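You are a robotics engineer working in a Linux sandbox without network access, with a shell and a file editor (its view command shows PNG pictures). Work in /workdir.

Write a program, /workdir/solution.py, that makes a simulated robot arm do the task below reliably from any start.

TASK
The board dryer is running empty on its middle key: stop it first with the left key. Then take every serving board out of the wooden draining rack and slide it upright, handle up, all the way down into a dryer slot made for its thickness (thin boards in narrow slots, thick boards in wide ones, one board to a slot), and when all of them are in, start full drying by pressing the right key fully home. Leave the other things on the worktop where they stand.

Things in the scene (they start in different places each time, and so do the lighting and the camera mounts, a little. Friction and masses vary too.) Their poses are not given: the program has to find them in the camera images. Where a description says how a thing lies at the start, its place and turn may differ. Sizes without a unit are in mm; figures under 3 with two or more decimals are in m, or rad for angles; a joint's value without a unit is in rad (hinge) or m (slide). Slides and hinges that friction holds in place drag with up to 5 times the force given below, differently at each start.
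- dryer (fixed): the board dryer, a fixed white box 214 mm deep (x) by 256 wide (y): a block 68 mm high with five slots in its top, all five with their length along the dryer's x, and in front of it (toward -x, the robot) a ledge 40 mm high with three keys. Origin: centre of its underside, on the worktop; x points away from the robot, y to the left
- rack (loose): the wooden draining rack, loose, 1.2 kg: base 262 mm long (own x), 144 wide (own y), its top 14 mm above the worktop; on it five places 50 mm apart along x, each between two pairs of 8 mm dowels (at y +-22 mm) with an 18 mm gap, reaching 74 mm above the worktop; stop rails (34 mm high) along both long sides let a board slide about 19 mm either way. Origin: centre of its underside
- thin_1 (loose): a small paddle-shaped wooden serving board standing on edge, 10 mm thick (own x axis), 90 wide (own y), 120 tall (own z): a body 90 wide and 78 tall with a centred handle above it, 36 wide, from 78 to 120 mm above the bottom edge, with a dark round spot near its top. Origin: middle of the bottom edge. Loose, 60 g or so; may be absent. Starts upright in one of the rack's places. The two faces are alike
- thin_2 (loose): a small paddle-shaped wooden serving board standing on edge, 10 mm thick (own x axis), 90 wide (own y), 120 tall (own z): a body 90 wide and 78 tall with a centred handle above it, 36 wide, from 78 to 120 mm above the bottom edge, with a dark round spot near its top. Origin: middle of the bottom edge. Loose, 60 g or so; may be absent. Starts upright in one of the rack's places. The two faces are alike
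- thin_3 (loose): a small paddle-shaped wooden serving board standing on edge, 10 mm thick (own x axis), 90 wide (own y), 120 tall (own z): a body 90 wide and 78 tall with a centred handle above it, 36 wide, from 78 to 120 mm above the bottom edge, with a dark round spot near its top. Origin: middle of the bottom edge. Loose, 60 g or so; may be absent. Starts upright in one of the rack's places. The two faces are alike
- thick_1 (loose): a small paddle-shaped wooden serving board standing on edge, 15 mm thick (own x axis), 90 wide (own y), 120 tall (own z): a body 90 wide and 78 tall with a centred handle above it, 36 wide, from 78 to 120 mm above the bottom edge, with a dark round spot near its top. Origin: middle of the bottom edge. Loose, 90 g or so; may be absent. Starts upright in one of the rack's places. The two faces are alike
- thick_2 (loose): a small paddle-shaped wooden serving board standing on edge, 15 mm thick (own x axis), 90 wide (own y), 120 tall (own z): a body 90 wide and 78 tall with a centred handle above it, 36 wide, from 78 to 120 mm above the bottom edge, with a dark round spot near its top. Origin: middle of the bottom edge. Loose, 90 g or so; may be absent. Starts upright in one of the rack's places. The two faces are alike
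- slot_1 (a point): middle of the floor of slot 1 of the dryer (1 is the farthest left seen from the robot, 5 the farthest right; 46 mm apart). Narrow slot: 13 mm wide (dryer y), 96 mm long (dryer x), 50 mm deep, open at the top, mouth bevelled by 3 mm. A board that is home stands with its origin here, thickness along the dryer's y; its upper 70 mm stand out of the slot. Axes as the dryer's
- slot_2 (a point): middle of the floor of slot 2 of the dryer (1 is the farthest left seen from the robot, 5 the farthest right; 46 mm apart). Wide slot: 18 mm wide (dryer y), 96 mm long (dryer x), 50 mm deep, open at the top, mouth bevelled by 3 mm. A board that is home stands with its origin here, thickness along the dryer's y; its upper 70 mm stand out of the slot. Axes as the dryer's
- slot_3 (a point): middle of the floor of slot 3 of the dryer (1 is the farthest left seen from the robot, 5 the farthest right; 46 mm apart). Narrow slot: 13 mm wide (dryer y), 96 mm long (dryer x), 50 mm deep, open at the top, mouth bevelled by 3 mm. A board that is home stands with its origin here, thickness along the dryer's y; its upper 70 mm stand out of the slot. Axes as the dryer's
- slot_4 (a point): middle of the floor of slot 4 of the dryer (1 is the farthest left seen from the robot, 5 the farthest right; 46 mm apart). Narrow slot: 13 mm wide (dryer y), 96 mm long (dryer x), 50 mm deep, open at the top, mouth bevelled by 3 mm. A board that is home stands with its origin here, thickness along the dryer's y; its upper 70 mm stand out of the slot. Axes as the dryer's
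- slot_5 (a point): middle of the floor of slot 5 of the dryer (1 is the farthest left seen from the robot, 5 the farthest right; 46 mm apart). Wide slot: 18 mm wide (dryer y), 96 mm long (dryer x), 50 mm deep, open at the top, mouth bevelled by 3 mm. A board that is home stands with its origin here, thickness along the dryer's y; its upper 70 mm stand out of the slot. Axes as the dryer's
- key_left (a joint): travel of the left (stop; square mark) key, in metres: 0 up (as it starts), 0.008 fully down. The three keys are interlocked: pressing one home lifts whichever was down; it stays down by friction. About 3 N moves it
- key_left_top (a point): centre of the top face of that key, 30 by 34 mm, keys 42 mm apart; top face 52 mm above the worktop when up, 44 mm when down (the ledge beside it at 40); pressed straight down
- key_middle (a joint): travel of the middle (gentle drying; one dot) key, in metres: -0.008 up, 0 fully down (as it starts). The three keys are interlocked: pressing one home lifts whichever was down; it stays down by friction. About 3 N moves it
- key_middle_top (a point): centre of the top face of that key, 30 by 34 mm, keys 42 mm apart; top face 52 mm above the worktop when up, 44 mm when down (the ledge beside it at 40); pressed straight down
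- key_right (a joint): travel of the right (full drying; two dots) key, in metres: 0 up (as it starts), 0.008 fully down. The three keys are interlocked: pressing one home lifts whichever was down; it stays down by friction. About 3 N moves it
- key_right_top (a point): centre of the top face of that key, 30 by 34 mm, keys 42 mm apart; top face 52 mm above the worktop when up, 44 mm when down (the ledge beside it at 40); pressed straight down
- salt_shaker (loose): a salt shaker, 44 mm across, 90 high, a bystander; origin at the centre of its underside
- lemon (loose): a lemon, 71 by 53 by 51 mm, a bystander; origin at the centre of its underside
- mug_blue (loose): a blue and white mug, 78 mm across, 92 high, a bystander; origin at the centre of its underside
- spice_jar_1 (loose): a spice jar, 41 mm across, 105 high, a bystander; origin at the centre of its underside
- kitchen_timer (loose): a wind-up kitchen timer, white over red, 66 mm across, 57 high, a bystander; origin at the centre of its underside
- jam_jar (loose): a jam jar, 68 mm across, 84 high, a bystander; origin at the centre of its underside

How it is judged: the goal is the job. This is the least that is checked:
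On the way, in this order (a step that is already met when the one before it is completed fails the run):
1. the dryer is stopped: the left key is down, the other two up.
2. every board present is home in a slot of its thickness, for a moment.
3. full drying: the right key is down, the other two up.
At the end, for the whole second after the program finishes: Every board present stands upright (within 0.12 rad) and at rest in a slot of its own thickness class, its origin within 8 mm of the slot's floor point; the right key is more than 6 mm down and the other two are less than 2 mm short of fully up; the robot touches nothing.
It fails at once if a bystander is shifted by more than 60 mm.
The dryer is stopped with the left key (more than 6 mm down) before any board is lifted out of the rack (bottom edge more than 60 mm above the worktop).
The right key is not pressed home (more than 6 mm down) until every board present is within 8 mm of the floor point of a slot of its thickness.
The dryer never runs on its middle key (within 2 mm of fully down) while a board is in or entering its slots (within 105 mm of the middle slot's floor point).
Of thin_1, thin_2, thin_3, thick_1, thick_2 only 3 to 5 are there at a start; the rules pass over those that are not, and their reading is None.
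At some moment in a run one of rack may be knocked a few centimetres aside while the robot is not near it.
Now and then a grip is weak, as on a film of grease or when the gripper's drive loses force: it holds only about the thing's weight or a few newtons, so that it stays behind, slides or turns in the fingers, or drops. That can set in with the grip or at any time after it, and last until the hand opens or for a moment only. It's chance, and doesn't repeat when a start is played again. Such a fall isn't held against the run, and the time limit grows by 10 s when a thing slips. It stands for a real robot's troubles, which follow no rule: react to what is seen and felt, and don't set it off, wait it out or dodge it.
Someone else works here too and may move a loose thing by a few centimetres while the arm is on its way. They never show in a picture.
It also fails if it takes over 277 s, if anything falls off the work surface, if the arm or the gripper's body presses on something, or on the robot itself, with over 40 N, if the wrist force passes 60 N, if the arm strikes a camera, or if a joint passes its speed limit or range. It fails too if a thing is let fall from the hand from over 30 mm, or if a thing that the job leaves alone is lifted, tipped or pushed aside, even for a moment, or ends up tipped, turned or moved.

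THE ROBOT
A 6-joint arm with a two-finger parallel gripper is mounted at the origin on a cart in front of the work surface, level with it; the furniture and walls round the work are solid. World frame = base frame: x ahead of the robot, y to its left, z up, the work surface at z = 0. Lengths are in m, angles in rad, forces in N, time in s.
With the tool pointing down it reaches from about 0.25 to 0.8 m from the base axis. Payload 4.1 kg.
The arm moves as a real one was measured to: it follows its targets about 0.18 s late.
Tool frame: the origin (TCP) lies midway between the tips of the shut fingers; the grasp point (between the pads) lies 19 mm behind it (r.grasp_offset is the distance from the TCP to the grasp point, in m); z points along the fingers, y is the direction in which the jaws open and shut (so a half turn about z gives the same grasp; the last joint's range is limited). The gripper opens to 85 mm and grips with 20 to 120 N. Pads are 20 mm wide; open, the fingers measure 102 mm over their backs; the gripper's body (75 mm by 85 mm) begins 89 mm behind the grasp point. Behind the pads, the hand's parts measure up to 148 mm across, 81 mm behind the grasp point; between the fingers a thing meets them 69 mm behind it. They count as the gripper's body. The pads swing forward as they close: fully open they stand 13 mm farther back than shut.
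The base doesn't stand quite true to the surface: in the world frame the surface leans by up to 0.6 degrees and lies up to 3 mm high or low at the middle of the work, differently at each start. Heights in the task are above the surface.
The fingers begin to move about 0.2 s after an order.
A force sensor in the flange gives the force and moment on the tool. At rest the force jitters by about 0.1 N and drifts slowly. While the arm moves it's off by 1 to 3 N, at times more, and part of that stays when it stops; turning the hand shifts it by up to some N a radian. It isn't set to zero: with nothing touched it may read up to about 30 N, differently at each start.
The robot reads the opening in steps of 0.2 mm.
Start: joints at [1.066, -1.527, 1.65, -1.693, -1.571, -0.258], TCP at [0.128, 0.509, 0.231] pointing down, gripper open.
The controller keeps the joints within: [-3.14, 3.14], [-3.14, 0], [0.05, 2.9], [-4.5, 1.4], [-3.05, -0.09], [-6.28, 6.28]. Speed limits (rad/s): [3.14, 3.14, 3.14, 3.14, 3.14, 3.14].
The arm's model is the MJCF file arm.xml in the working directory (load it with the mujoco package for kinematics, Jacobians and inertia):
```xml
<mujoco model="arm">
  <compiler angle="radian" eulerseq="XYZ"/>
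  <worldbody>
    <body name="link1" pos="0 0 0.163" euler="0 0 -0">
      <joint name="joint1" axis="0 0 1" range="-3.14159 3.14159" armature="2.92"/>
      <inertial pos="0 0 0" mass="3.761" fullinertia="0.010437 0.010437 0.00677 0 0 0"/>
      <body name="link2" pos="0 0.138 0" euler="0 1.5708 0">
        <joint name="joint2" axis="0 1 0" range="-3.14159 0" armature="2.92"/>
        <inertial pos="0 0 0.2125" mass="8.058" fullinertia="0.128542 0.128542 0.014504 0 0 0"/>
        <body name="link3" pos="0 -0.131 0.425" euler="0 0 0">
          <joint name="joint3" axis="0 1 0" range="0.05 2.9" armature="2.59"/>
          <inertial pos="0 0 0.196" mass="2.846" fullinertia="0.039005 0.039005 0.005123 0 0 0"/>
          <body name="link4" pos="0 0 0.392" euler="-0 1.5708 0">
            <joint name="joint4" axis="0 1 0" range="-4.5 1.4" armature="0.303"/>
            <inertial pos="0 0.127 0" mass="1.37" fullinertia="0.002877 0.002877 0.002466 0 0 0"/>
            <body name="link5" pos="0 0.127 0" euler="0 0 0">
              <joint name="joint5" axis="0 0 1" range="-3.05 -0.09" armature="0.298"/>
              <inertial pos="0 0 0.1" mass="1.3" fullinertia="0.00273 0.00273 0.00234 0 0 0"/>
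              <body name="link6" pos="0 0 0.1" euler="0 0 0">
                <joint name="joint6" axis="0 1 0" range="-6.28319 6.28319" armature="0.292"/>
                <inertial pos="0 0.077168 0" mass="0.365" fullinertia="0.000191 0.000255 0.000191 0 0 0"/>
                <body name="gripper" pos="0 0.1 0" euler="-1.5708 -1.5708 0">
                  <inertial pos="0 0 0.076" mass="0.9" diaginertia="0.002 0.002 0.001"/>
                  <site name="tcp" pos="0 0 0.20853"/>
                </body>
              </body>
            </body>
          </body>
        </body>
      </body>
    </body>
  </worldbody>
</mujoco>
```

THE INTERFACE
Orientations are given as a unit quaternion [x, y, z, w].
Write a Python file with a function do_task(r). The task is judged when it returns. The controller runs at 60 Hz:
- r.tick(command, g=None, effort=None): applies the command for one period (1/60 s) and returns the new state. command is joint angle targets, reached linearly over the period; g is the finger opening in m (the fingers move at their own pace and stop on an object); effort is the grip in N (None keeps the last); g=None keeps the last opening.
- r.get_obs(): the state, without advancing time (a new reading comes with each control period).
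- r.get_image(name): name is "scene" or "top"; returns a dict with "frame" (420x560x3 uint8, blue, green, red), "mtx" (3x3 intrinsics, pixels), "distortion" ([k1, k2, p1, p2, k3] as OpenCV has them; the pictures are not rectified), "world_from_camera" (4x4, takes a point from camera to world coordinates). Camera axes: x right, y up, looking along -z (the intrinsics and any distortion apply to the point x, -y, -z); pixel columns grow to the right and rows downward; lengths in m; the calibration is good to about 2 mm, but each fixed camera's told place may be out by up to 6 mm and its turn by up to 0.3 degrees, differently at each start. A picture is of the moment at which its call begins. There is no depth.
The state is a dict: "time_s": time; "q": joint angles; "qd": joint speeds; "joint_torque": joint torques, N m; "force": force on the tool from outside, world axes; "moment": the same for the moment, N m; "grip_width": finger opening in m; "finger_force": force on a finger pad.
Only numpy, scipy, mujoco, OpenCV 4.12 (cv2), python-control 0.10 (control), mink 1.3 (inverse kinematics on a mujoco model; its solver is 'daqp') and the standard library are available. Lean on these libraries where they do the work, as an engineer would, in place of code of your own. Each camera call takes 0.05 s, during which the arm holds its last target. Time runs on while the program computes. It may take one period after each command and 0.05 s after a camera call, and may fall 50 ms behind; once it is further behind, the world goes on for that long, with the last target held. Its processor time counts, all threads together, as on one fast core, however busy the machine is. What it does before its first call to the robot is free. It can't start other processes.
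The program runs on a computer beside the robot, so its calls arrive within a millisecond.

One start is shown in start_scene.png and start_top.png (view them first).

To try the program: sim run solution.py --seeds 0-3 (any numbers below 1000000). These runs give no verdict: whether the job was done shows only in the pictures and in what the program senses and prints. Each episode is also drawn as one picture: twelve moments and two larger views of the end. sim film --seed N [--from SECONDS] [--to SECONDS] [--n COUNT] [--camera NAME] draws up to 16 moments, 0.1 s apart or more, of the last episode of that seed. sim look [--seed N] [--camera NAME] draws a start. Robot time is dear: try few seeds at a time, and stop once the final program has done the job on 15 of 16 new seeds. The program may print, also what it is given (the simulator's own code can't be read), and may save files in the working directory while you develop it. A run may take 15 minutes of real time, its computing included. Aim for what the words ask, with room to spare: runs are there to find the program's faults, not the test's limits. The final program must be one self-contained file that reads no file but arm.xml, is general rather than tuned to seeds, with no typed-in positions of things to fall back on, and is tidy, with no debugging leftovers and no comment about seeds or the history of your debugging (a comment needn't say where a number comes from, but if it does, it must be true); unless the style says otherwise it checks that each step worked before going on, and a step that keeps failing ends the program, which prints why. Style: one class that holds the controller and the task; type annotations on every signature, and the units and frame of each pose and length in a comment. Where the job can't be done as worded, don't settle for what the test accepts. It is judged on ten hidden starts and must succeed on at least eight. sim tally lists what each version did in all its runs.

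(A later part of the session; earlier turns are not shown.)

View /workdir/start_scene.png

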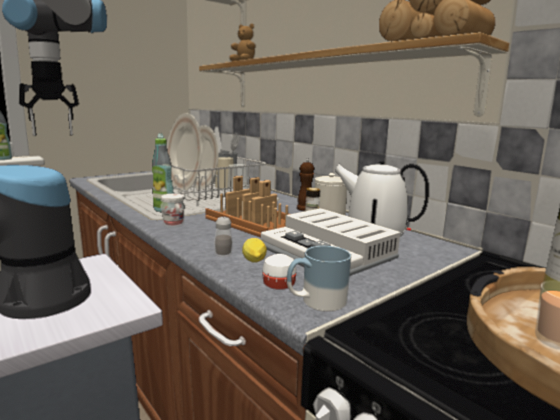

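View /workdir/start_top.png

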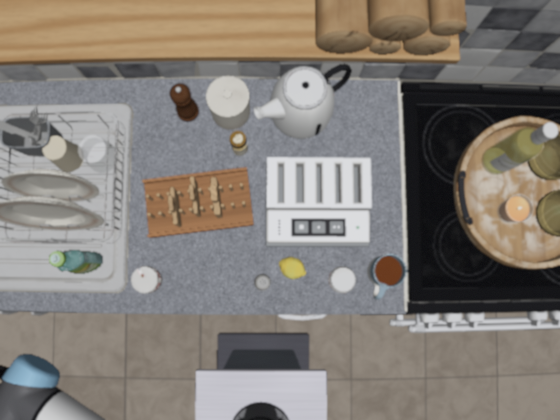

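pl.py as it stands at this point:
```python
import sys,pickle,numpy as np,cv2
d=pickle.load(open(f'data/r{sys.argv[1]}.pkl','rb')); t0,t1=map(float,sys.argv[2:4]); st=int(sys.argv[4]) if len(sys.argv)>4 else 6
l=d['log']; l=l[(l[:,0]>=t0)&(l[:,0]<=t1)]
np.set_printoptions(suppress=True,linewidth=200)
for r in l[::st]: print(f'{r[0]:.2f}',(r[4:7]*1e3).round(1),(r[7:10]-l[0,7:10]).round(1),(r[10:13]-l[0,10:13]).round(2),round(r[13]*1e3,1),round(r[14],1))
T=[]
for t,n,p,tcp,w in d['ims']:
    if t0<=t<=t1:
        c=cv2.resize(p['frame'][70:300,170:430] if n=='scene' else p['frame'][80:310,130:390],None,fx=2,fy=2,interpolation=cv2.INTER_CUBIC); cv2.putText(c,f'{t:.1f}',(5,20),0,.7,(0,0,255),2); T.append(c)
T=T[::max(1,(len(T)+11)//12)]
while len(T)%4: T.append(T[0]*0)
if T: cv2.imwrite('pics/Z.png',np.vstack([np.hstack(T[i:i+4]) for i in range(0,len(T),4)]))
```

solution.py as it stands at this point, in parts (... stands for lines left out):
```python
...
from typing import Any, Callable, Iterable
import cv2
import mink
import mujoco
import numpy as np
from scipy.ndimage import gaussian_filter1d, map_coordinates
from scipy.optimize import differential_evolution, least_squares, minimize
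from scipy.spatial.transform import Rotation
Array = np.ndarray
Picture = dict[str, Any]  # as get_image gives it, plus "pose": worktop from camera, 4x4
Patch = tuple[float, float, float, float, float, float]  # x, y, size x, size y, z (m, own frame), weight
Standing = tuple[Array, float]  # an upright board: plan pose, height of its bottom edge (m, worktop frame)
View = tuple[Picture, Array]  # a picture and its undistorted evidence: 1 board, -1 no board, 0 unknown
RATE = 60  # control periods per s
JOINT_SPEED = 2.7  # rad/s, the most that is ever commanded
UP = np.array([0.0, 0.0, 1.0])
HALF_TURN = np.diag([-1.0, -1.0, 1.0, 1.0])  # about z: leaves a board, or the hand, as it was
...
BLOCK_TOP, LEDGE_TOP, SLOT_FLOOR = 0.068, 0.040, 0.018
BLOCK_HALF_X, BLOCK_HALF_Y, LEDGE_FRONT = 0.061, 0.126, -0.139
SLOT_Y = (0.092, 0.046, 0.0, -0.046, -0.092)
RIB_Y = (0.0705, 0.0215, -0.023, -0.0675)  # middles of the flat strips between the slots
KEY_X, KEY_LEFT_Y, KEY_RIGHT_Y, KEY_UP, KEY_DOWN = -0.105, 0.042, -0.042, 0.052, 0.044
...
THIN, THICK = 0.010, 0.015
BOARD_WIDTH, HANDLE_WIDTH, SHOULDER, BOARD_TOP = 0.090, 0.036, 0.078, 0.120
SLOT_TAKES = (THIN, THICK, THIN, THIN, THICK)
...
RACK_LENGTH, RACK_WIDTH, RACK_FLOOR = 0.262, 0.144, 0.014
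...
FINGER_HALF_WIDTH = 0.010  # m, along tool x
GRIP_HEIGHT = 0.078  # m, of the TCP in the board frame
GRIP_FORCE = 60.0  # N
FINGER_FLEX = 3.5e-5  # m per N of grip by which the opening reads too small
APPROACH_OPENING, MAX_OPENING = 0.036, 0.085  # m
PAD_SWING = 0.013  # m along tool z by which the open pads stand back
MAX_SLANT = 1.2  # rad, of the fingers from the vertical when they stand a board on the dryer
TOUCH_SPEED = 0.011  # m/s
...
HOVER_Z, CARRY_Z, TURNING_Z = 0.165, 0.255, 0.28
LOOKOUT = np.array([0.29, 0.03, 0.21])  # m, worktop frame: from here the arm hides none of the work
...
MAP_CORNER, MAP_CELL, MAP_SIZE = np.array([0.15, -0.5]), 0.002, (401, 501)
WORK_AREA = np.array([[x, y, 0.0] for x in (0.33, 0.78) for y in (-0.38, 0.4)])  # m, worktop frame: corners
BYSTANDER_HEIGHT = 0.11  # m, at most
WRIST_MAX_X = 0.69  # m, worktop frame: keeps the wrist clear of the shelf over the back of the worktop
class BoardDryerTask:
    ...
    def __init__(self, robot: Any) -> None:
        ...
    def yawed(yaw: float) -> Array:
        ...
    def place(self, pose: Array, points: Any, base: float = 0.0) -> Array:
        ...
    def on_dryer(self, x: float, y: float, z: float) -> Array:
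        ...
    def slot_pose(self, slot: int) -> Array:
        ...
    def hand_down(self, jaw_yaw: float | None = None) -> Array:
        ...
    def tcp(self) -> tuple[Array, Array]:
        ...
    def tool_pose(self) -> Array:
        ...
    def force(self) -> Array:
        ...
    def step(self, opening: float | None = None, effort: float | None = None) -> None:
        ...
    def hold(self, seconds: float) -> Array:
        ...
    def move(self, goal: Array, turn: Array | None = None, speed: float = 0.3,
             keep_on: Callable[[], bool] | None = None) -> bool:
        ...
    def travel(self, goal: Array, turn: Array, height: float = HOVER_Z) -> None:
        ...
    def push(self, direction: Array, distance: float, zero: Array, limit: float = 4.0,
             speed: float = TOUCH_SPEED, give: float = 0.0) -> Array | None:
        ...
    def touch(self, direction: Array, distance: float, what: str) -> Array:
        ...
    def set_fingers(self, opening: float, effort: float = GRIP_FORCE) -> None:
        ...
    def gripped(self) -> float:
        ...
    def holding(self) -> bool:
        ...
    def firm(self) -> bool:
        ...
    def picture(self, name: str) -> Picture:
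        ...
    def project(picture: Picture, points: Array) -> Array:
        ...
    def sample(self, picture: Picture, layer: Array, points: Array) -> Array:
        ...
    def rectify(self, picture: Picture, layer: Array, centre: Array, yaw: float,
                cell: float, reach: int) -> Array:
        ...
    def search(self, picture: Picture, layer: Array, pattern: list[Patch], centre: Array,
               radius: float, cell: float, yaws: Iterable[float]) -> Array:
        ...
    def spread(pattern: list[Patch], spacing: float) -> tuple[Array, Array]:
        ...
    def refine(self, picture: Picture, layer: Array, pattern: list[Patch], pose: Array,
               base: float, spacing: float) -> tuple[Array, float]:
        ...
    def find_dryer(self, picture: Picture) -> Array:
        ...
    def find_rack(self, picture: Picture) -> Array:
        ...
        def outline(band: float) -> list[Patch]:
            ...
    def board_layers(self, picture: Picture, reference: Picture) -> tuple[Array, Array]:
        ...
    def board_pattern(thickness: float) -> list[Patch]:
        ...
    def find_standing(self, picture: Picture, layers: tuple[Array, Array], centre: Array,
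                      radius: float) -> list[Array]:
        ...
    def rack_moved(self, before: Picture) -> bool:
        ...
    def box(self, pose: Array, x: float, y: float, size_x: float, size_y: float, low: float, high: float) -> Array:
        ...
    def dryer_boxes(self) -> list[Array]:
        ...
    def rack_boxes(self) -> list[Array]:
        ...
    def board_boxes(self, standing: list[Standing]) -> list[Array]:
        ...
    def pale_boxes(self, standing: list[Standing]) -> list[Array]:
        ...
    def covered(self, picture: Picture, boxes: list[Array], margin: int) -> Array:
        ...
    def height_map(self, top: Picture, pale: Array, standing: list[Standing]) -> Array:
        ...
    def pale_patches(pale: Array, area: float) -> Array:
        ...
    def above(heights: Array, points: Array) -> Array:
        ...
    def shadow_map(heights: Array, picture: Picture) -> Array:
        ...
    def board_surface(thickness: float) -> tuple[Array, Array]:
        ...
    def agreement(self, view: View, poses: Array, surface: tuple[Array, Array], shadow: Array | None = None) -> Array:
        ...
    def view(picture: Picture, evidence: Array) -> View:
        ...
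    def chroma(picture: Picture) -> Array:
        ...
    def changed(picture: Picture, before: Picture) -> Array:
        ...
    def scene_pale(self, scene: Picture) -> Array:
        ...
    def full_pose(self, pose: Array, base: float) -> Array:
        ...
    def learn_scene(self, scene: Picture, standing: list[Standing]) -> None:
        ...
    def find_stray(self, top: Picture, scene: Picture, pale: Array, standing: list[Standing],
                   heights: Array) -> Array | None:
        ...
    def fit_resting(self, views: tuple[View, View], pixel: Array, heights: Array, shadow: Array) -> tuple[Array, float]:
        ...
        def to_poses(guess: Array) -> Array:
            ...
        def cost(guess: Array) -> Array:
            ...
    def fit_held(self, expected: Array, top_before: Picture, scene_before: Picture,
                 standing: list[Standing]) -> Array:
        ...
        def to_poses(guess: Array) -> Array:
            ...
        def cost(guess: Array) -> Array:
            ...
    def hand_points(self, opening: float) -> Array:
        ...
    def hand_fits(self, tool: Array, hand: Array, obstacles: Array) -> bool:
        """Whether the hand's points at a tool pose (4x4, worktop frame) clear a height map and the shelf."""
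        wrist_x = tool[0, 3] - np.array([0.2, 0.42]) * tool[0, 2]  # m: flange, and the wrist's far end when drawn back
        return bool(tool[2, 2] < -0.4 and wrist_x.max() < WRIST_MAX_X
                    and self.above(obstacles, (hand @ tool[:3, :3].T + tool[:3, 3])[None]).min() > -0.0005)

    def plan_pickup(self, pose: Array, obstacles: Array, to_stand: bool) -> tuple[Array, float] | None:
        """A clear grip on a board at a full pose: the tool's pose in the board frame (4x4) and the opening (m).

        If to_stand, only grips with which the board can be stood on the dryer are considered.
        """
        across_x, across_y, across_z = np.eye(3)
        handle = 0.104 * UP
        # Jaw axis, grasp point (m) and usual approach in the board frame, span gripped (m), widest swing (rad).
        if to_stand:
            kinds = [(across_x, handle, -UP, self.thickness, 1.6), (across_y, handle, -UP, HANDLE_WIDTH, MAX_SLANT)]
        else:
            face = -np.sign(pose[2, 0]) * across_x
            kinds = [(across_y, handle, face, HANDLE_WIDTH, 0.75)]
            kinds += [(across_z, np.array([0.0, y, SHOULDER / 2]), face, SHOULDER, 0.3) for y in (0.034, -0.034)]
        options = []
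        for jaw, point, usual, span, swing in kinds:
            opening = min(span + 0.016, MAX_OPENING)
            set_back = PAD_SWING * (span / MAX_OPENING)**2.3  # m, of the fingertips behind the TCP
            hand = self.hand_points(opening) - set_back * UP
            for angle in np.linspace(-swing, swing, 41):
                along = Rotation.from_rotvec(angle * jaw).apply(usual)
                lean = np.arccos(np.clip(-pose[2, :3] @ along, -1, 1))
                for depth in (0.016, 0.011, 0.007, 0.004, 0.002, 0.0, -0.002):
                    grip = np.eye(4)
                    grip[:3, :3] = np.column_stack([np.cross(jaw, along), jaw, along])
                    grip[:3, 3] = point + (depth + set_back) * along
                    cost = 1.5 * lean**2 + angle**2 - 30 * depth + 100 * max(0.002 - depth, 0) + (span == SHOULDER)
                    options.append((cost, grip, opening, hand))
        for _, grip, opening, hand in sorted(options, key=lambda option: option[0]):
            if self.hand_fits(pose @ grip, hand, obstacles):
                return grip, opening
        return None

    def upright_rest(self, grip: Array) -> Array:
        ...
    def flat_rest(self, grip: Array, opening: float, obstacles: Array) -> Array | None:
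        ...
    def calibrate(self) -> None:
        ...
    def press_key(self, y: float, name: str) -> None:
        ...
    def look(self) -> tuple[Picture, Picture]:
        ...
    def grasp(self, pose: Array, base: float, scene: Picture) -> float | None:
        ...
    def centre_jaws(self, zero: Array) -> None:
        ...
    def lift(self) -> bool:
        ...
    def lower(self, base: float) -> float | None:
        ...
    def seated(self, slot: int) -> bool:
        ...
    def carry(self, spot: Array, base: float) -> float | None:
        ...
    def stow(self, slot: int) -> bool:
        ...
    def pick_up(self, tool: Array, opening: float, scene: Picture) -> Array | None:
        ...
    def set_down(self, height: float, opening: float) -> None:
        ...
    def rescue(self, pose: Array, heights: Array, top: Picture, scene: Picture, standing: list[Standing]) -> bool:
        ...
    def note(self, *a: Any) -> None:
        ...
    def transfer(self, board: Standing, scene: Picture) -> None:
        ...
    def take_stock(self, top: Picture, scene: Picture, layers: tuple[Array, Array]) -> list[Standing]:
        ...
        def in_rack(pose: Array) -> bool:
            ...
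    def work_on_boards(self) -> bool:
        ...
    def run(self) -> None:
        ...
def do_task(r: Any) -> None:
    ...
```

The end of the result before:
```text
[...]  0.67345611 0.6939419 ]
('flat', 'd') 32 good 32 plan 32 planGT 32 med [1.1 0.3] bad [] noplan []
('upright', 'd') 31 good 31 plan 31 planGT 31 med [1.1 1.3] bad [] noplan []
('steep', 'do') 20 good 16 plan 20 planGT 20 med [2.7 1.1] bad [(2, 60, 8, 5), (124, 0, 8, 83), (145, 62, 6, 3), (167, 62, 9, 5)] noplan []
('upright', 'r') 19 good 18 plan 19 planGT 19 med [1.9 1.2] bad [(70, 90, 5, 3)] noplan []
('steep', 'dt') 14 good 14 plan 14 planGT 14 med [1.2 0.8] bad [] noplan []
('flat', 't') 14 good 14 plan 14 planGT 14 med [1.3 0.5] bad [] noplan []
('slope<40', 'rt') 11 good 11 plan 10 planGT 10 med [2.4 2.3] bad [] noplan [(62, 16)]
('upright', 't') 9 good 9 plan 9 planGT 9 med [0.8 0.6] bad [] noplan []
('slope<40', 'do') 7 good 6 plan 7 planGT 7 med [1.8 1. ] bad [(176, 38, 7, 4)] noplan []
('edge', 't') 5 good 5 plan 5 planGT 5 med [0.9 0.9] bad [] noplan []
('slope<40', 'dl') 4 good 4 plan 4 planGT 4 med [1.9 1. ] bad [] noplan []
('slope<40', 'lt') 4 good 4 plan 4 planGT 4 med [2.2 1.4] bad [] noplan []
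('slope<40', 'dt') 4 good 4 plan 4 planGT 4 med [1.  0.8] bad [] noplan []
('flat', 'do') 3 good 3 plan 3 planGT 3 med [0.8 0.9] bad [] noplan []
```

```bash
cd /workdir; sed -i 's/self.thickness, 1.6), (across_y/self.thickness, 1.4), (across_y/; s/tool\[2, 2\] < -0.4 and/tool[2, 2] < -0.68 and/' solution.py
(cat solution.py hooks.py; echo "NDROP=2;FIRST=0;SHARE=(.25,.9)"; cat stage.py) > dev.py; sim run dev.py --seeds 13,19,22 | grep -v 'press_key\|lift () -> True'
```

```text
seed 13: stopped at 37.65 s: the arm or the gripper's body pressed on something with over 40 N (gripper body/arm wrist3 on shelf_0_c0) (37.65 s, 1.45 s of it while the program computed)
  peaks (forces smoothed over 0.04 s; joint_speed as a share of its limit): {'wrist_N': 65.12, 'joint_speed': 0.69}
  printed:
    36.0 grasp ([663.3, 186.4, -122.9] 0.0140 D) -> 0.0100
    STAGED DROP at 0.66
    tag 6280_1401 dryer [628.0, -140.1, -71.2] shift ([-10.6, -2.8, 0.0] [-1.1, 0.9, -0.0]) tilt [3.7, -2.2, 1000.0] [-0.2, 0.1, 2.2] set()
seed 19: ran (96.0 s, 10.55 s of it while the program computed)
  peaks (forces smoothed over 0.04 s; joint_speed as a share of its limit): {'wrist_N': 17.13, 'joint_speed': 0.69}; upsets: ['rack knocked at 8.6 s']
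  printed:
    36.0 grasp ([513.4, 39.9, 1317.5] 0.0140 D) -> 0.0100
    STAGED DROP at 0.39
    40.4 fit 0.0079 [598.0, -84.9, 22.6] [103.2, 987.0, 123.5]
    A board lies where the hand cannot get at it.
    46.2 grasp ([535.0, 86.2, 1315.9] 0.0140 D) -> 0.0150
    54.0 lower (0.0180) -> 0.0000
    57.0 fit 0.0079 [597.7, -84.6, 27.0] [111.5, 991.5, 67.6]
    A board lies where the hand cannot get at it.
    63.0 grasp ([573.1, 179.3, 1327.1] 0.0140 D) -> 0.0100
    STAGED DROP at 0.88
    68.6 fit 0.0074 [485.9, -237.4, 54.5] [-900.7, -86.0, -425.9]
    A board lies where the hand cannot get at it.
    74.3 grasp ([574.2, 230.4, 1319.4] 0.0140 D) -> 0.0100
    82.4 lower (0.0180) -> -0.0002
    85.3 fit 0.0074 [485.8, -237.4, 54.1] [-902.3, -86.5, -422.3]
    A board lies where the hand cannot get at it.
    86.9 fit 0.0074 [485.6, -237.3, 54.0] [-902.4, -87.2, -422.0]
    A board lies where the hand cannot get at it.
    88.3 fit 0.0074 [485.8, -237.0, 54.1] [-902.5, -90.6, -421.1]
    A board lies where the hand cannot get at it.
    89.7 fit 0.0074 [485.4, -237.5, 54.7] [-901.2, -85.2, -424.9]
    A board lies where the hand cannot get at it.
    91.0 fit 0.0074 [485.5, -237.6, 55.2] [-900.2, -80.2, -428.0]
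    A board lies where the hand cannot get at it.
    92.1 fit 0.0074 [485.6, -237.7, 54.1] [-901.3, -81.4, -425.4]
    A board lies where the hand cannot get at it.
    93.8 fit 0.0074 [485.9, -237.4, 54.0] [-905.1, -85.6, -416.5]
    A board lies where the hand cannot get at it.
    Stopped: 2 of 4 boards are home, and 7 tries got no other in
    tag 6075_2178 dryer [607.5, -217.8, 23.7] shift ([-5.1, -4.5, 0.0] [4.7, -2.0, 5.4]) tilt [-7.6, -4.3, 1000.0] [0.4, 0.2, -3.9] {3, 4}
seed 22: ran (176.32 s, 6.83 s of it while the program computed)
  peaks (forces smoothed over 0.04 s; joint_speed as a share of its limit): {'wrist_N': 18.81, 'joint_speed': 0.83}
  printed:
    37.5 grasp ([580.6, 113.7, -143.0] 0.0140 D) -> 0.0100
    STAGED DROP at 0.78
    42.9 fit 0.0096 [607.1, -105.3, 75.1] [-967.8, 251.8, 5.3]
    Standing a board on the dryer.
    42.9 plan True [516.1, -82.3, 61.0] [540.4, -183.2, -821.2] [14.6, 0.0, 93.8] [819.2, 0.0, -573.5] 0.0520 [606.1, -235.2, 68.0]
    50.2 contact None
    51.0 gripped 0.0338 91.4157
    57.0 held [-9.5, 0.4, -1.9, -0.1] -0.0060
    57.6 held [-2.4, -0.5, -0.3, 0.2] -0.0060
    60.7 set down 0.0029
    66.2 fit 0.0058 [603.2, -236.3, 68.7] [17.4, 20.6, 999.6]
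    72.1 grasp ([604.0, -234.0, 1561.6] 0.0680 D) -> 0.0100
    78.4 lower (0.0180) -> 0.0001
    86.9 grasp ([531.8, 127.2, -140.0] 0.0140 D) -> 0.0150
    STAGED DROP at 0.88
    92.6 fit 0.0096 [585.8, -195.9, 146.4] [-562.0, 147.0, -814.0]
    Laying a board where it can be stood up.
    92.6 plan False [528.1, -180.5, 60.1] [392.1, 37.2, -919.2] [1.5, 0.0, 105.0] [845.9, 0.0, 533.3] 0.0520 [602.4, -152.4, 75.5]
    100.4 contact None
    101.2 gripped 0.0324 90.7402
    109.0 set down 0.0028
    113.5 fit 0.0107 [599.0, -152.3, 77.3] [-695.7, 718.3, 8.3]
    Standing a board on the dryer.
    113.5 plan True [528.7, -80.1, 73.4] [365.6, -434.8, -823.0] [4.8, 0.0, 100.7] [819.2, 0.0, -573.5] 0.0520 [602.0, -146.3, 68.0]
    120.6 contact None
    121.4 gripped 0.0327 91.7509
    127.6 held [-8.6, -0.8, -1.6, -0.7] -0.0072
    128.3 held [7.4, -0.3, -0.9, 0.5] -0.0074
    131.3 set down 0.0032
    136.5 fit 0.0069 [602.5, -148.1, 68.5] [-6.7, 43.4, 999.0]
    142.2 grasp ([600.5, -144.1, 1559.8] 0.0680 D) -> 0.0150
    148.8 lower (0.0180) -> 0.0003
    157.6 grasp ([431.8, 133.5, -143.9] 0.0140 D) -> 0.0100
    165.6 lower (0.0180) -> -0.0001
    Done: 3 boards are home and the right key is down.
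    tag 6030_1678 dryer [603.0, -167.8, 46.7] shift ([0.3, 4.5, 0.0] [3.6, -0.9, 6.5]) tilt [1.9, 3.4, 1000.0] [-0.1, -0.2, -0.4] {2, 3, 4}
seed 13 drawn, picture: /workdir/pics/film_33_13.png
seed 19 drawn, picture: /workdir/pics/film_33_19.png
seed 22 drawn, picture: /workdir/pics/film_33_22.png
3 run
```

```bash
cd /workdir; cat > rp.py <<'E'
import sys,pickle,numpy as np,cv2
from solution import *
class R:
    def get_obs(s): return {'q':np.array([1.066, -1.527, 1.65, -1.693, -1.571, -0.258])}
def load(tag,T,filled,th):
    d=pickle.load(open(f'data/r{tag}.pkl','rb')); t=BoardDryerTask(R()); t.dryer=d['dryer']; ims=[(tm,n,dict(p,frame=p['frame'].astype(np.float32))) for tm,n,p,*_ in d['ims']]
    K=[i for i,x in enumerate(ims) if x[1]=='top']
    for k in (K[1],min(K,key=lambda i:abs(ims[i][0]-T))):
        top,sc=ims[k][2],ims[k-1][2]; t.rack=t.find_rack(top); L=t.board_layers(top,top)
        if k==K[1]: sc['pose']=np.linalg.inv(d['worktop'])@sc['world_from_camera']
        st=t.take_stock(top,sc,L); t.filled=set(filled)
    t.thickness=th; H=t.height_map(top,L[1],st); P=t.find_stray(top,sc,L[1],st,H); return t,top,sc,H,P
if __name__=='__main__':
  out=[]
  for tag,T,f,th in (('6075_2178',40.4,[],.01),('6075_2178',85.3,[3,4],.01),('6280_1401',0,[],.01),('6186_1448',43.1,[],.01)):
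    if T==0: continue
    t,top,sc,H,P=load(tag,T,f,th); O=cv2.dilate(H,np.ones((3,3))); p=t.plan_pickup(P,O,False); print(P.round(3),t.plan_pickup(P,O,True) is not None,p and (p[0].round(3),t.flat_rest(*p,O)))
    im=np.dstack([H*1500]*3).clip(0,255).astype(np.uint8); Q=np.array([[0,y,z,1] for y,z in((-.045,0),(.045,0),(.045,.078),(.018,.078),(.018,.12),(-.018,.12),(-.018,.078),(-.045,.078))])@P.T
    cv2.polylines(im,[((Q[:,:2]-MAP_CORNER)/MAP_CELL).astype(np.int32)],True,(0,255,255)); im=im.transpose(1,0,2)[::-1,::-1][70:330,80:440]
    out.append(np.hstack([cv2.resize(x.astype(np.uint8),(680,490)) for x in (top['frame'][95:320,130:440],im,sc['frame'][130:330,160:440])]))
  cv2.imwrite('pics/Z.png',np.vstack(out))
E
python rp.py
```

View /workdir/pics/Z.png

```text
[[-0.446 -0.889  0.107  0.598]
 [ 0.16   0.039  0.986 -0.085]
 [-0.881  0.457  0.125  0.023]
 [ 0.     0.     0.     1.   ]] False None
[[ 0.42   0.061 -0.906  0.486]
 [-0.036 -0.996 -0.084 -0.237]
 [-0.907  0.068 -0.416  0.054]
 [ 0.     0.     0.     1.   ]] False None
[[ 0.441  0.708  0.552  0.415]
 [-0.027  0.625 -0.78  -0.129]
 [-0.897  0.329  0.294  0.016]
 [ 0.     0.     0.     1.   ]] True (array([[ 0.267,  0.   ,  0.964,  0.01 ],
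       [ 0.964,  0.   , -0.267, -0.037],
       [-0.   ,  1.   ,  0.   ,  0.039],
       [ 0.   ,  0.   ,  0.   ,  1.   ]]), array([[-0.00000000e+00, -1.22464680e-16, -1.00000000e+00,
         6.80000000e-01],
       [-0.00000000e+00, -1.00000000e+00,  1.22464680e-16,
        -1.40000000e-01],
       [-1.00000000e+00,  0.00000000e+00,  0.00000000e+00,
         7.30000037e-02],
       [ 0.00000000e+00,  0.00000000e+00,  0.00000000e+00,
         1.00000000e+00]]))
```

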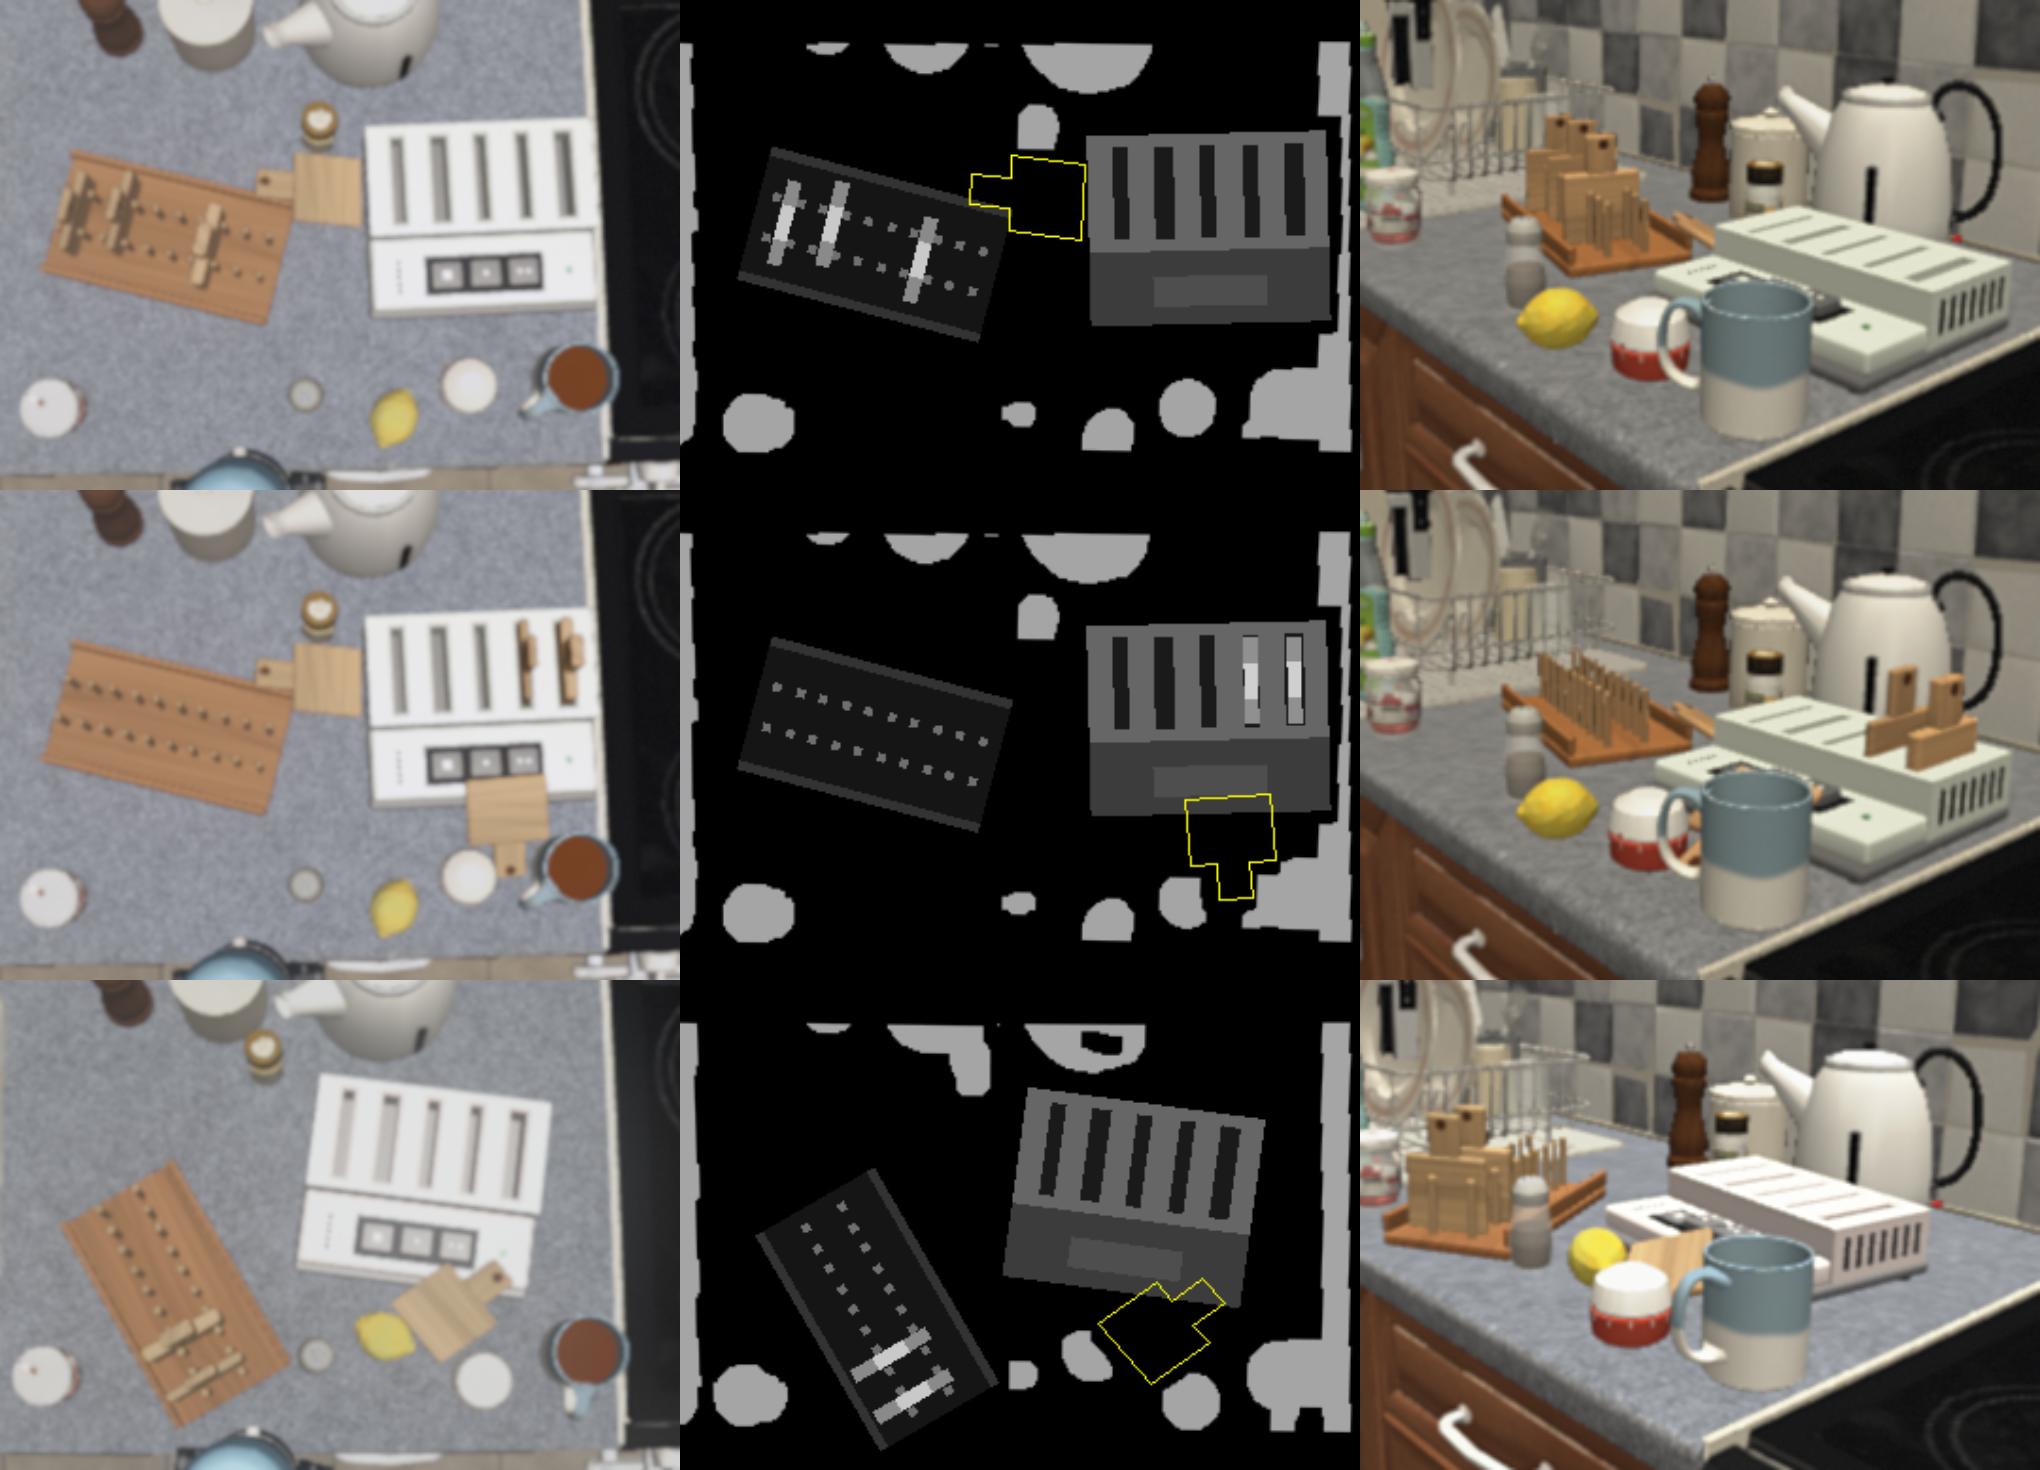

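```bash
cd /workdir; cat > x.py <<'E'
WRIST_MAX_X=0.65
_c=Dev.carry
def carry(s,spot,base):
    s.nc=getattr(s,'nc',0)+1
    if s.nc==2: spot=spot+np.array([0,.009,0]); print('STAGED MISS')
    if s.nc==5: spot=spot+np.array([.0045,.003,0]); print('STAGED OFFSET')
    return _c(s,spot,base)
Dev.carry=carry
E
cat solution.py hooks.py x.py > dev.py; sim run dev.py --seeds 13 | grep -v 'press_key\|lift () -> True'
cat > x.py <<'E'
_p=Dev.plan_pickup
def pp(s,pose,O,st):
    import inspect
    if st and not getattr(s,'once',0) and inspect.currentframe().f_back.f_code.co_name=='rescue': s.once=1; return None
    return _p(s,pose,O,st)
Dev.plan_pickup=pp
E
(sed 's/+ (span == SHOULDER)/- 3*(span == SHOULDER)/' solution.py; cat hooks.py x.py; echo "NDROP=1;FIRST=0;SHARE=(.75,.8)"; cat stage.py) > dev.py; sim run dev.py --seeds 22 | grep -v 'press_key\|lift () -> True'
```

```text
seed 13: ran (162.73 s, 4.67 s of it while the program computed)
  peaks (forces smoothed over 0.04 s; joint_speed as a share of its limit): {'wrist_N': 16.81, 'joint_speed': 0.69}; upsets: ['rack knocked at 56.1 s']
  printed:
    Standing a board on the dryer.
    29.5 plan True [665.4, 186.0, 100.3] [118.8, -14.7, -992.8] [2.1, 0.0, 86.3] [119.7, 0.0, -992.8] 0.0520 [623.2, -207.4, 68.0]
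    38.1 contact None
    38.9 gripped 0.0349 90.1525
    47.3 held [-36.4, 1.3, 0.6, -1.5] -0.0052
    48.0 held [14.4, 1.8, 0.3, -0.6] -0.0052
    52.3 set down -0.0109
    57.6 fit 0.0056 [618.6, -215.8, 68.7] [14.8, 87.3, 996.1]
    63.6 grasp ([616.5, -209.4, 1500.4] 0.0680 D) -> 0.0100
    67.6 lower (0.0180) -> 0.0496
    The board missed the slot's mouth; standing it on the dryer to grip it afresh.
    STAGED MISS
    71.3 lower (0.0680) -> 0.0001
    74.0 fit 0.0058 [625.3, -202.3, 68.2] [2.9, 58.6, 998.3]
    79.7 grasp ([624.1, -196.9, 1500.6] 0.0680 D) -> 0.0100
    85.8 lower (0.0180) -> 0.0001
    94.7 grasp ([625.6, 183.5, -121.4] 0.0140 D) -> 0.0150
    102.8 lower (0.0180) -> 0.0000
    111.5 grasp ([575.8, 199.0, -121.2] 0.0140 D) -> 0.0100
    STAGED OFFSET
    117.4 lower (0.0180) -> 0.0499
    The board missed the slot's mouth; standing it on the dryer to grip it afresh.
    121.2 lower (0.0680) -> -0.0001
    123.7 fit 0.0059 [627.8, -121.5, 68.5] [-8.1, 51.3, 998.7]
    129.3 grasp ([626.9, -117.7, 1486.6] 0.0680 D) -> 0.0100
    135.6 lower (0.0180) -> 0.0001
    144.2 grasp ([473.0, 188.3, -123.7] 0.0140 D) -> 0.0100
    152.3 lower (0.0180) -> -0.0001
    Done: 4 boards are home and the right key is down.
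    tag 6280_1401 dryer [628.0, -140.1, -71.2] shift ([-10.6, -2.8, 0.0] [-1.1, 0.9, -0.0]) tilt [3.7, -2.2, 1000.0] [-0.2, 0.1, 2.2] {0, 2, 3, 4}
      WEAK t 38.92 z 101 ff [78, 7, 7, 7, 7, 7, 7, 7, 7, 7, 7, 7, 7, 7, 7] lost after []
seed 13 drawn, picture: /workdir/pics/film_34_13.png
1 run
seed 22: ran (137.89 s, 7.16 s of it while the program computed)
  peaks (forces smoothed over 0.04 s; joint_speed as a share of its limit): {'wrist_N': 27.23, 'joint_speed': 0.69}
  printed:
    37.5 grasp ([580.6, 113.8, -142.9] 0.0140 D) -> 0.0100
    STAGED DROP at 0.79
    42.8 fit 0.0094 [569.7, -184.5, 75.4] [843.9, -536.5, -1.0]
    Laying a board where it can be stood up.
    42.8 plan False [584.1, -234.5, 59.5] [-14.1, -20.3, -999.7] [17.7, -33.5, 39.0] [999.6, 30.0, 0.0] 0.0850 [660.0, -170.0, 73.0]
    52.0 contact None
    52.7 gripped 0.0747 98.7118
    58.7 fit 0.0094 [570.0, -182.9, 75.8] [832.6, -553.8, -6.3]
    Laying a board where it can be stood up.
    58.7 plan False [583.3, -233.1, 59.7] [-18.4, -16.4, -999.7] [17.7, -33.5, 39.0] [999.6, 30.0, 0.0] 0.0850 [660.0, -170.0, 73.0]
    67.5 contact None
    68.2 gripped 0.0747 98.5710
    74.2 fit 0.0094 [570.5, -181.3, 75.3] [816.6, -577.1, 4.5]
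    Laying a board where it can be stood up.
    74.2 plan False [582.5, -232.0, 59.8] [-12.0, -24.8, -999.6] [17.7, -33.5, 39.0] [999.6, 30.0, 0.0] 0.0850 [660.0, -170.0, 73.0]
    83.4 contact None
    84.1 gripped 0.0747 98.5261
    90.1 fit 0.0094 [571.1, -180.3, 76.2] [800.8, -598.7, -16.5]
    Laying a board where it can be stood up.
    90.1 plan False [581.5, -231.0, 59.7] [-26.5, -7.8, -999.6] [17.7, -33.5, 39.0] [999.6, 30.0, 0.0] 0.0850 [660.0, -170.0, 73.0]
    99.3 contact None
    100.1 gripped 0.0747 98.5054
    106.1 fit 0.0095 [571.5, -178.6, 75.4] [786.0, -618.2, -3.1]
    Laying a board where it can be stood up.
    106.1 plan False [580.9, -229.7, 59.5] [-16.7, -16.2, -999.7] [17.7, -33.5, 39.0] [999.6, 30.0, 0.0] 0.0850 [660.0, -170.0, 73.0]
    115.2 contact None
    116.0 gripped 0.0747 98.5388
    121.9 fit 0.0094 [571.5, -177.4, 75.6] [782.4, -622.8, -6.1]
    Laying a board where it can be stood up.
    121.9 plan False [580.5, -228.5, 59.4] [-17.5, -12.2, -999.8] [17.7, -33.5, 39.0] [999.6, 30.0, 0.0] 0.0850 [660.0, -170.0, 73.0]
    131.2 contact None
    131.9 gripped 0.0747 98.4672
    Stopped: 0 of 3 boards are home, and 7 tries got no other in
    tag 6030_1678 dryer [603.0, -167.8, 46.7] shift ([0.3, 4.5, 0.0] [3.6, -0.9, 6.5]) tilt [1.9, 3.4, 1000.0] [-0.1, -0.2, -0.3] set()
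      WEAK t 116.05 z 61 ff [93, 102, 102, 102, 102, 79, 0, 0, 0, 0, 0, 0, 0, 0, 0] lost after []
seed 22 drawn, picture: /workdir/pics/film_35_22.png
1 run
```

```bash
cd /workdir; python pl.py 6030_1678 51.6 55 5; python - <<'E'
from rp import *
import glob
for f in sorted(glob.glob('data/r*.pkl')):
    d=pickle.load(open(f,'rb')); t=BoardDryerTask(R()); t.dryer=d['dryer']; top=[p for _,n,p,*_ in d['ims'] if n=='top'][-1]; top=dict(top,frame=top['frame'].astype(np.float32))
    try: t.rack=t.find_rack(top)
    except Exception: continue
    L=t.board_layers(top,top); o=[]
    for s in range(5):
        p,sc=t.refine(top,L[0],t.board_pattern(SLOT_TAKES[s]),t.slot_pose(s),.018,.002)
        if sc>.25: o.append((s,(t.yawed(t.dryer[2]).T@(p-t.slot_pose(s))*1e3)[:2].round(1).tolist()))
    print(f,o)
E
```

```text
51.61 [ 584.2 -234.3   67.1] [0. 0. 0.] [0. 0. 0.] 84.9 0.0
51.69 [ 584.2 -234.3   66. ] [-0.5 -0.4 -0.3] [-0.   -0.01 -0.01] 84.9 0.0
51.77 [ 584.2 -234.4   64.8] [ 0.1 -0.8 -0. ] [-0.01 -0.01 -0.  ] 84.9 0.0
51.86 [ 584.2 -234.4   63.6] [-0.1 -1.   0.2] [-0.03 -0.01 -0.01] 84.9 0.0
51.94 [ 584.2 -234.4   62.5] [-0.2 -0.6 -0.3] [-0.01  0.   -0.02] 84.9 0.0
52.02 [ 584.1 -234.4   61.3] [-0.1 -0.8 -0.6] [-0.01 -0.   -0.01] 84.9 0.0
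52.11 [ 584.1 -234.4   60.3] [ 0.4 -0.7 -0.5] [-0.01 -0.   -0.  ] 84.9 0.0
52.19 [ 584.1 -234.5   59.9] [-0.1 -0.5 -0.4] [-0.01 -0.01 -0.02] 84.9 0.0
52.27 [ 584.1 -234.5   59.7] [-0.4 -0.3 -0.5] [ 0.01  0.   -0.02] 84.9 0.0
52.36 [ 584.1 -234.5   59.6] [-0.1 -0.3 -0.3] [ 0.01  0.   -0.01] 84.9 0.0
52.44 [ 584.1 -234.5   59.6] [-0.1 -0.2 -0.3] [ 0.    0.01 -0.01] 84.9 0.0
52.52 [ 584.1 -234.5   59.6] [-0.4 -0.4 -0.3] [-0.06 -0.03 -0.01] 79.1 0.1
52.61 [ 585.2 -235.2   61.7] [-2.2  1.1 22.8] [0.66 1.32 0.  ] 71.2 98.9
52.69 [ 585.1 -235.2   61.6] [-1.4  0.4 22.3] [0.51 1.05 0.02] 71.2 98.7
52.77 [ 585.1 -235.2   61.6] [-1.2  0.4 22. ] [0.5  1.04 0.02] 71.2 98.7
52.86 [ 585.1 -235.2   61.7] [-0.5  0.1 20.2] [0.37 0.79 0.01] 71.2 98.5
52.94 [ 584.9 -235.    62. ] [ 1.  -0.8  4.7] [-0.03 -0.15 -0.04] 71.0 100.0
53.02 [ 584.3 -234.6   62.4] [-0.7 -0.2 -0.7] [-0.    0.04 -0.03] 70.8 101.6
53.11 [ 584.6 -234.8   62.1] [-1.1  0.4  1.2] [ 0.03 -0.01 -0.02] 70.8 101.8
53.19 [ 584.9 -235.    62. ] [-1.8  0.4  3.6] [ 0.1   0.07 -0.01] 70.8 102.0
53.27 [ 584.9 -235.    61.8] [-0.2  0.3 -1.5] [ 0.01  0.03 -0.01] 74.5 48.9
53.36 [ 584.8 -234.9   61.5] [ 0.1 -0.5 -0.5] [ 0.01 -0.    0.01] 84.7 0.0
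53.44 [ 584.9 -235.    61.5] [ 0.4 -0.1 -0.4] [ 0.01 -0.01 -0.  ] 84.9 0.0
53.52 [ 584.9 -235.    61.5] [ 0.2 -0.2 -0.5] [ 0.01 -0.02  0.01] 84.9 0.0
53.61 [ 584.8 -234.9   61.8] [ 0.  -0.4 -1.5] [ 0.01 -0.01  0.01] 84.9 0.0
53.69 [ 584.7 -234.8   64.9] [ 0.2  0.  -1.5] [ 0.03 -0.01  0.01] 84.9 0.0
53.77 [ 584.7 -234.8   74.1] [ 0.5 -0.9 -2.6] [ 0.03 -0.02  0.02] 84.9 0.0
53.86 [ 584.9 -235.    90.7] [-1.1 -0.5 -2.2] [ 0.05  0.01 -0.02] 84.9 0.0
53.94 [ 585.3 -235.2  112.7] [-1.4 -1.4 -0.5] [ 0.02 -0.01 -0.01] 84.9 0.0
54.02 [ 585.6 -235.4  136. ] [ 0.1 -2.3  0.5] [ 0.01 -0.   -0.01] 84.9 0.0
54.11 [ 585.7 -235.5  155.8] [-0.7 -1.4 -1.8] [ 0.04  0.03 -0.03] 84.9 0.0
54.19 [ 585.5 -235.4  168.9] [ 0.9 -0.3 -0.2] [ 0.05 -0.    0.01] 84.9 0.0
54.27 [ 585.3 -235.2  175.5] [ 0.2 -1.   0.1] [-0.01 -0.   -0.01] 84.9 0.0
54.36 [ 584.9 -235.   180.8] [ 0.1 -0.9 -1.9] [ 0.04  0.02 -0.04] 84.9 0.0
54.44 [ 584.7 -234.8  190.3] [ 1.  -1.9 -2.7] [ 0.03 -0.01  0.01] 84.9 0.0
54.52 [ 584.8 -234.9  206.4] [ 0.9 -1.8 -2.2] [ 0.02 -0.01  0.02] 84.9 0.0
54.61 [ 585.  -235.   227.3] [ 0.8 -0.1 -0.9] [-0.01  0.01 -0.01] 84.9 0.0
54.69 [ 585.1 -235.1  248.1] [-1.3 -0.4 -0.6] [-0.    0.04 -0.02] 84.9 0.0
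54.77 [ 584.9 -235.   264.1] [1.2 0.  0.5] [-0.03  0.04 -0.  ] 84.9 0.0
54.86 [ 584.6 -234.8  273.2] [ 0.1 -1.4 -0.8] [-0.02  0.03  0.  ] 84.9 0.0
54.94 [ 584.4 -234.6  277.2] [ 0.7 -0.5 -0.7] [-0.02  0.03  0.01] 84.9 0.0
data/r5903_1604.pkl [(2, [-0.5, 3.0]), (3, [-1.3, 2.3]), (4, [-2.1, 3.2])]
data/r5929_1785.pkl [(1, [-0.0, 1.4]), (2, [-1.2, 1.6]), (3, [-1.4, 1.1]), (4, [-0.1, 1.5])]
data/r6030_1678.pkl [(2, [4.3, -0.1]), (3, [-2.1, -12.4]), (4, [16.7, 27.6])]
data/r6032_1270.pkl [(0, [0.0, 1.1]), (2, [0.1, 0.3]), (3, [-1.5, -0.4]), (4, [-1.7, 1.1])]
data/r6032_1271.pkl []
data/r6074_2178.pkl []
data/r6075_2178.pkl [(3, [-1.3, 4.4]), (4, [-1.2, 4.7])]
data/r6102_1268.pkl [(1, [-1.4, 0.2]), (2, [-1.3, 0.5]), (3, [-0.6, 0.9]), (4, [-0.8, 0.9])]
data/r6118_1642.pkl [(0, [-0.9, 1.9]), (1, [-2.5, 1.9]), (2, [-3.1, 2.4]), (3, [-2.1, 3.5]), (4, [-1.6, 2.8])]
data/r6153_1387.pkl [(2, [-0.5, 2.0]), (3, [-1.2, 2.2]), (4, [-0.6, 2.5])]
data/r6159_1724.pkl [(2, [-4.8, 1.2]), (3, [-2.0, 1.3]), (4, [-4.0, 1.5])]
data/r6186_1448.pkl [(3, [-0.1, 2.0])]
data/r6196_992.pkl [(1, [-0.0, 1.5]), (2, [-3.0, 1.4]), (3, [-1.9, 1.3]), (4, [-1.1, 1.0])]
data/r6246_1424.pkl [(2, [-2.0, 1.6]), (3, [-0.5, 2.1]), (4, [-2.7, 2.9])]
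data/r6275_1589.pkl [(0, [-1.1, 0.6]), (1, [-3.1, 1.8]), (2, [-5.2, 1.7]), (3, [-4.3, 3.0]), (4, [-3.9, 2.6])]
data/r6280_1401.pkl [(0, [-5.5, 1.3]), (2, [-2.7, 1.7]), (3, [-1.4, 2.4]), (4, [-5.1, 2.9])]
data/r6283_1618.pkl [(0, [0.4, 2.1]), (2, [-2.1, 0.9]), (3, [-2.7, 2.2]), (4, [-3.5, 2.0])]
```

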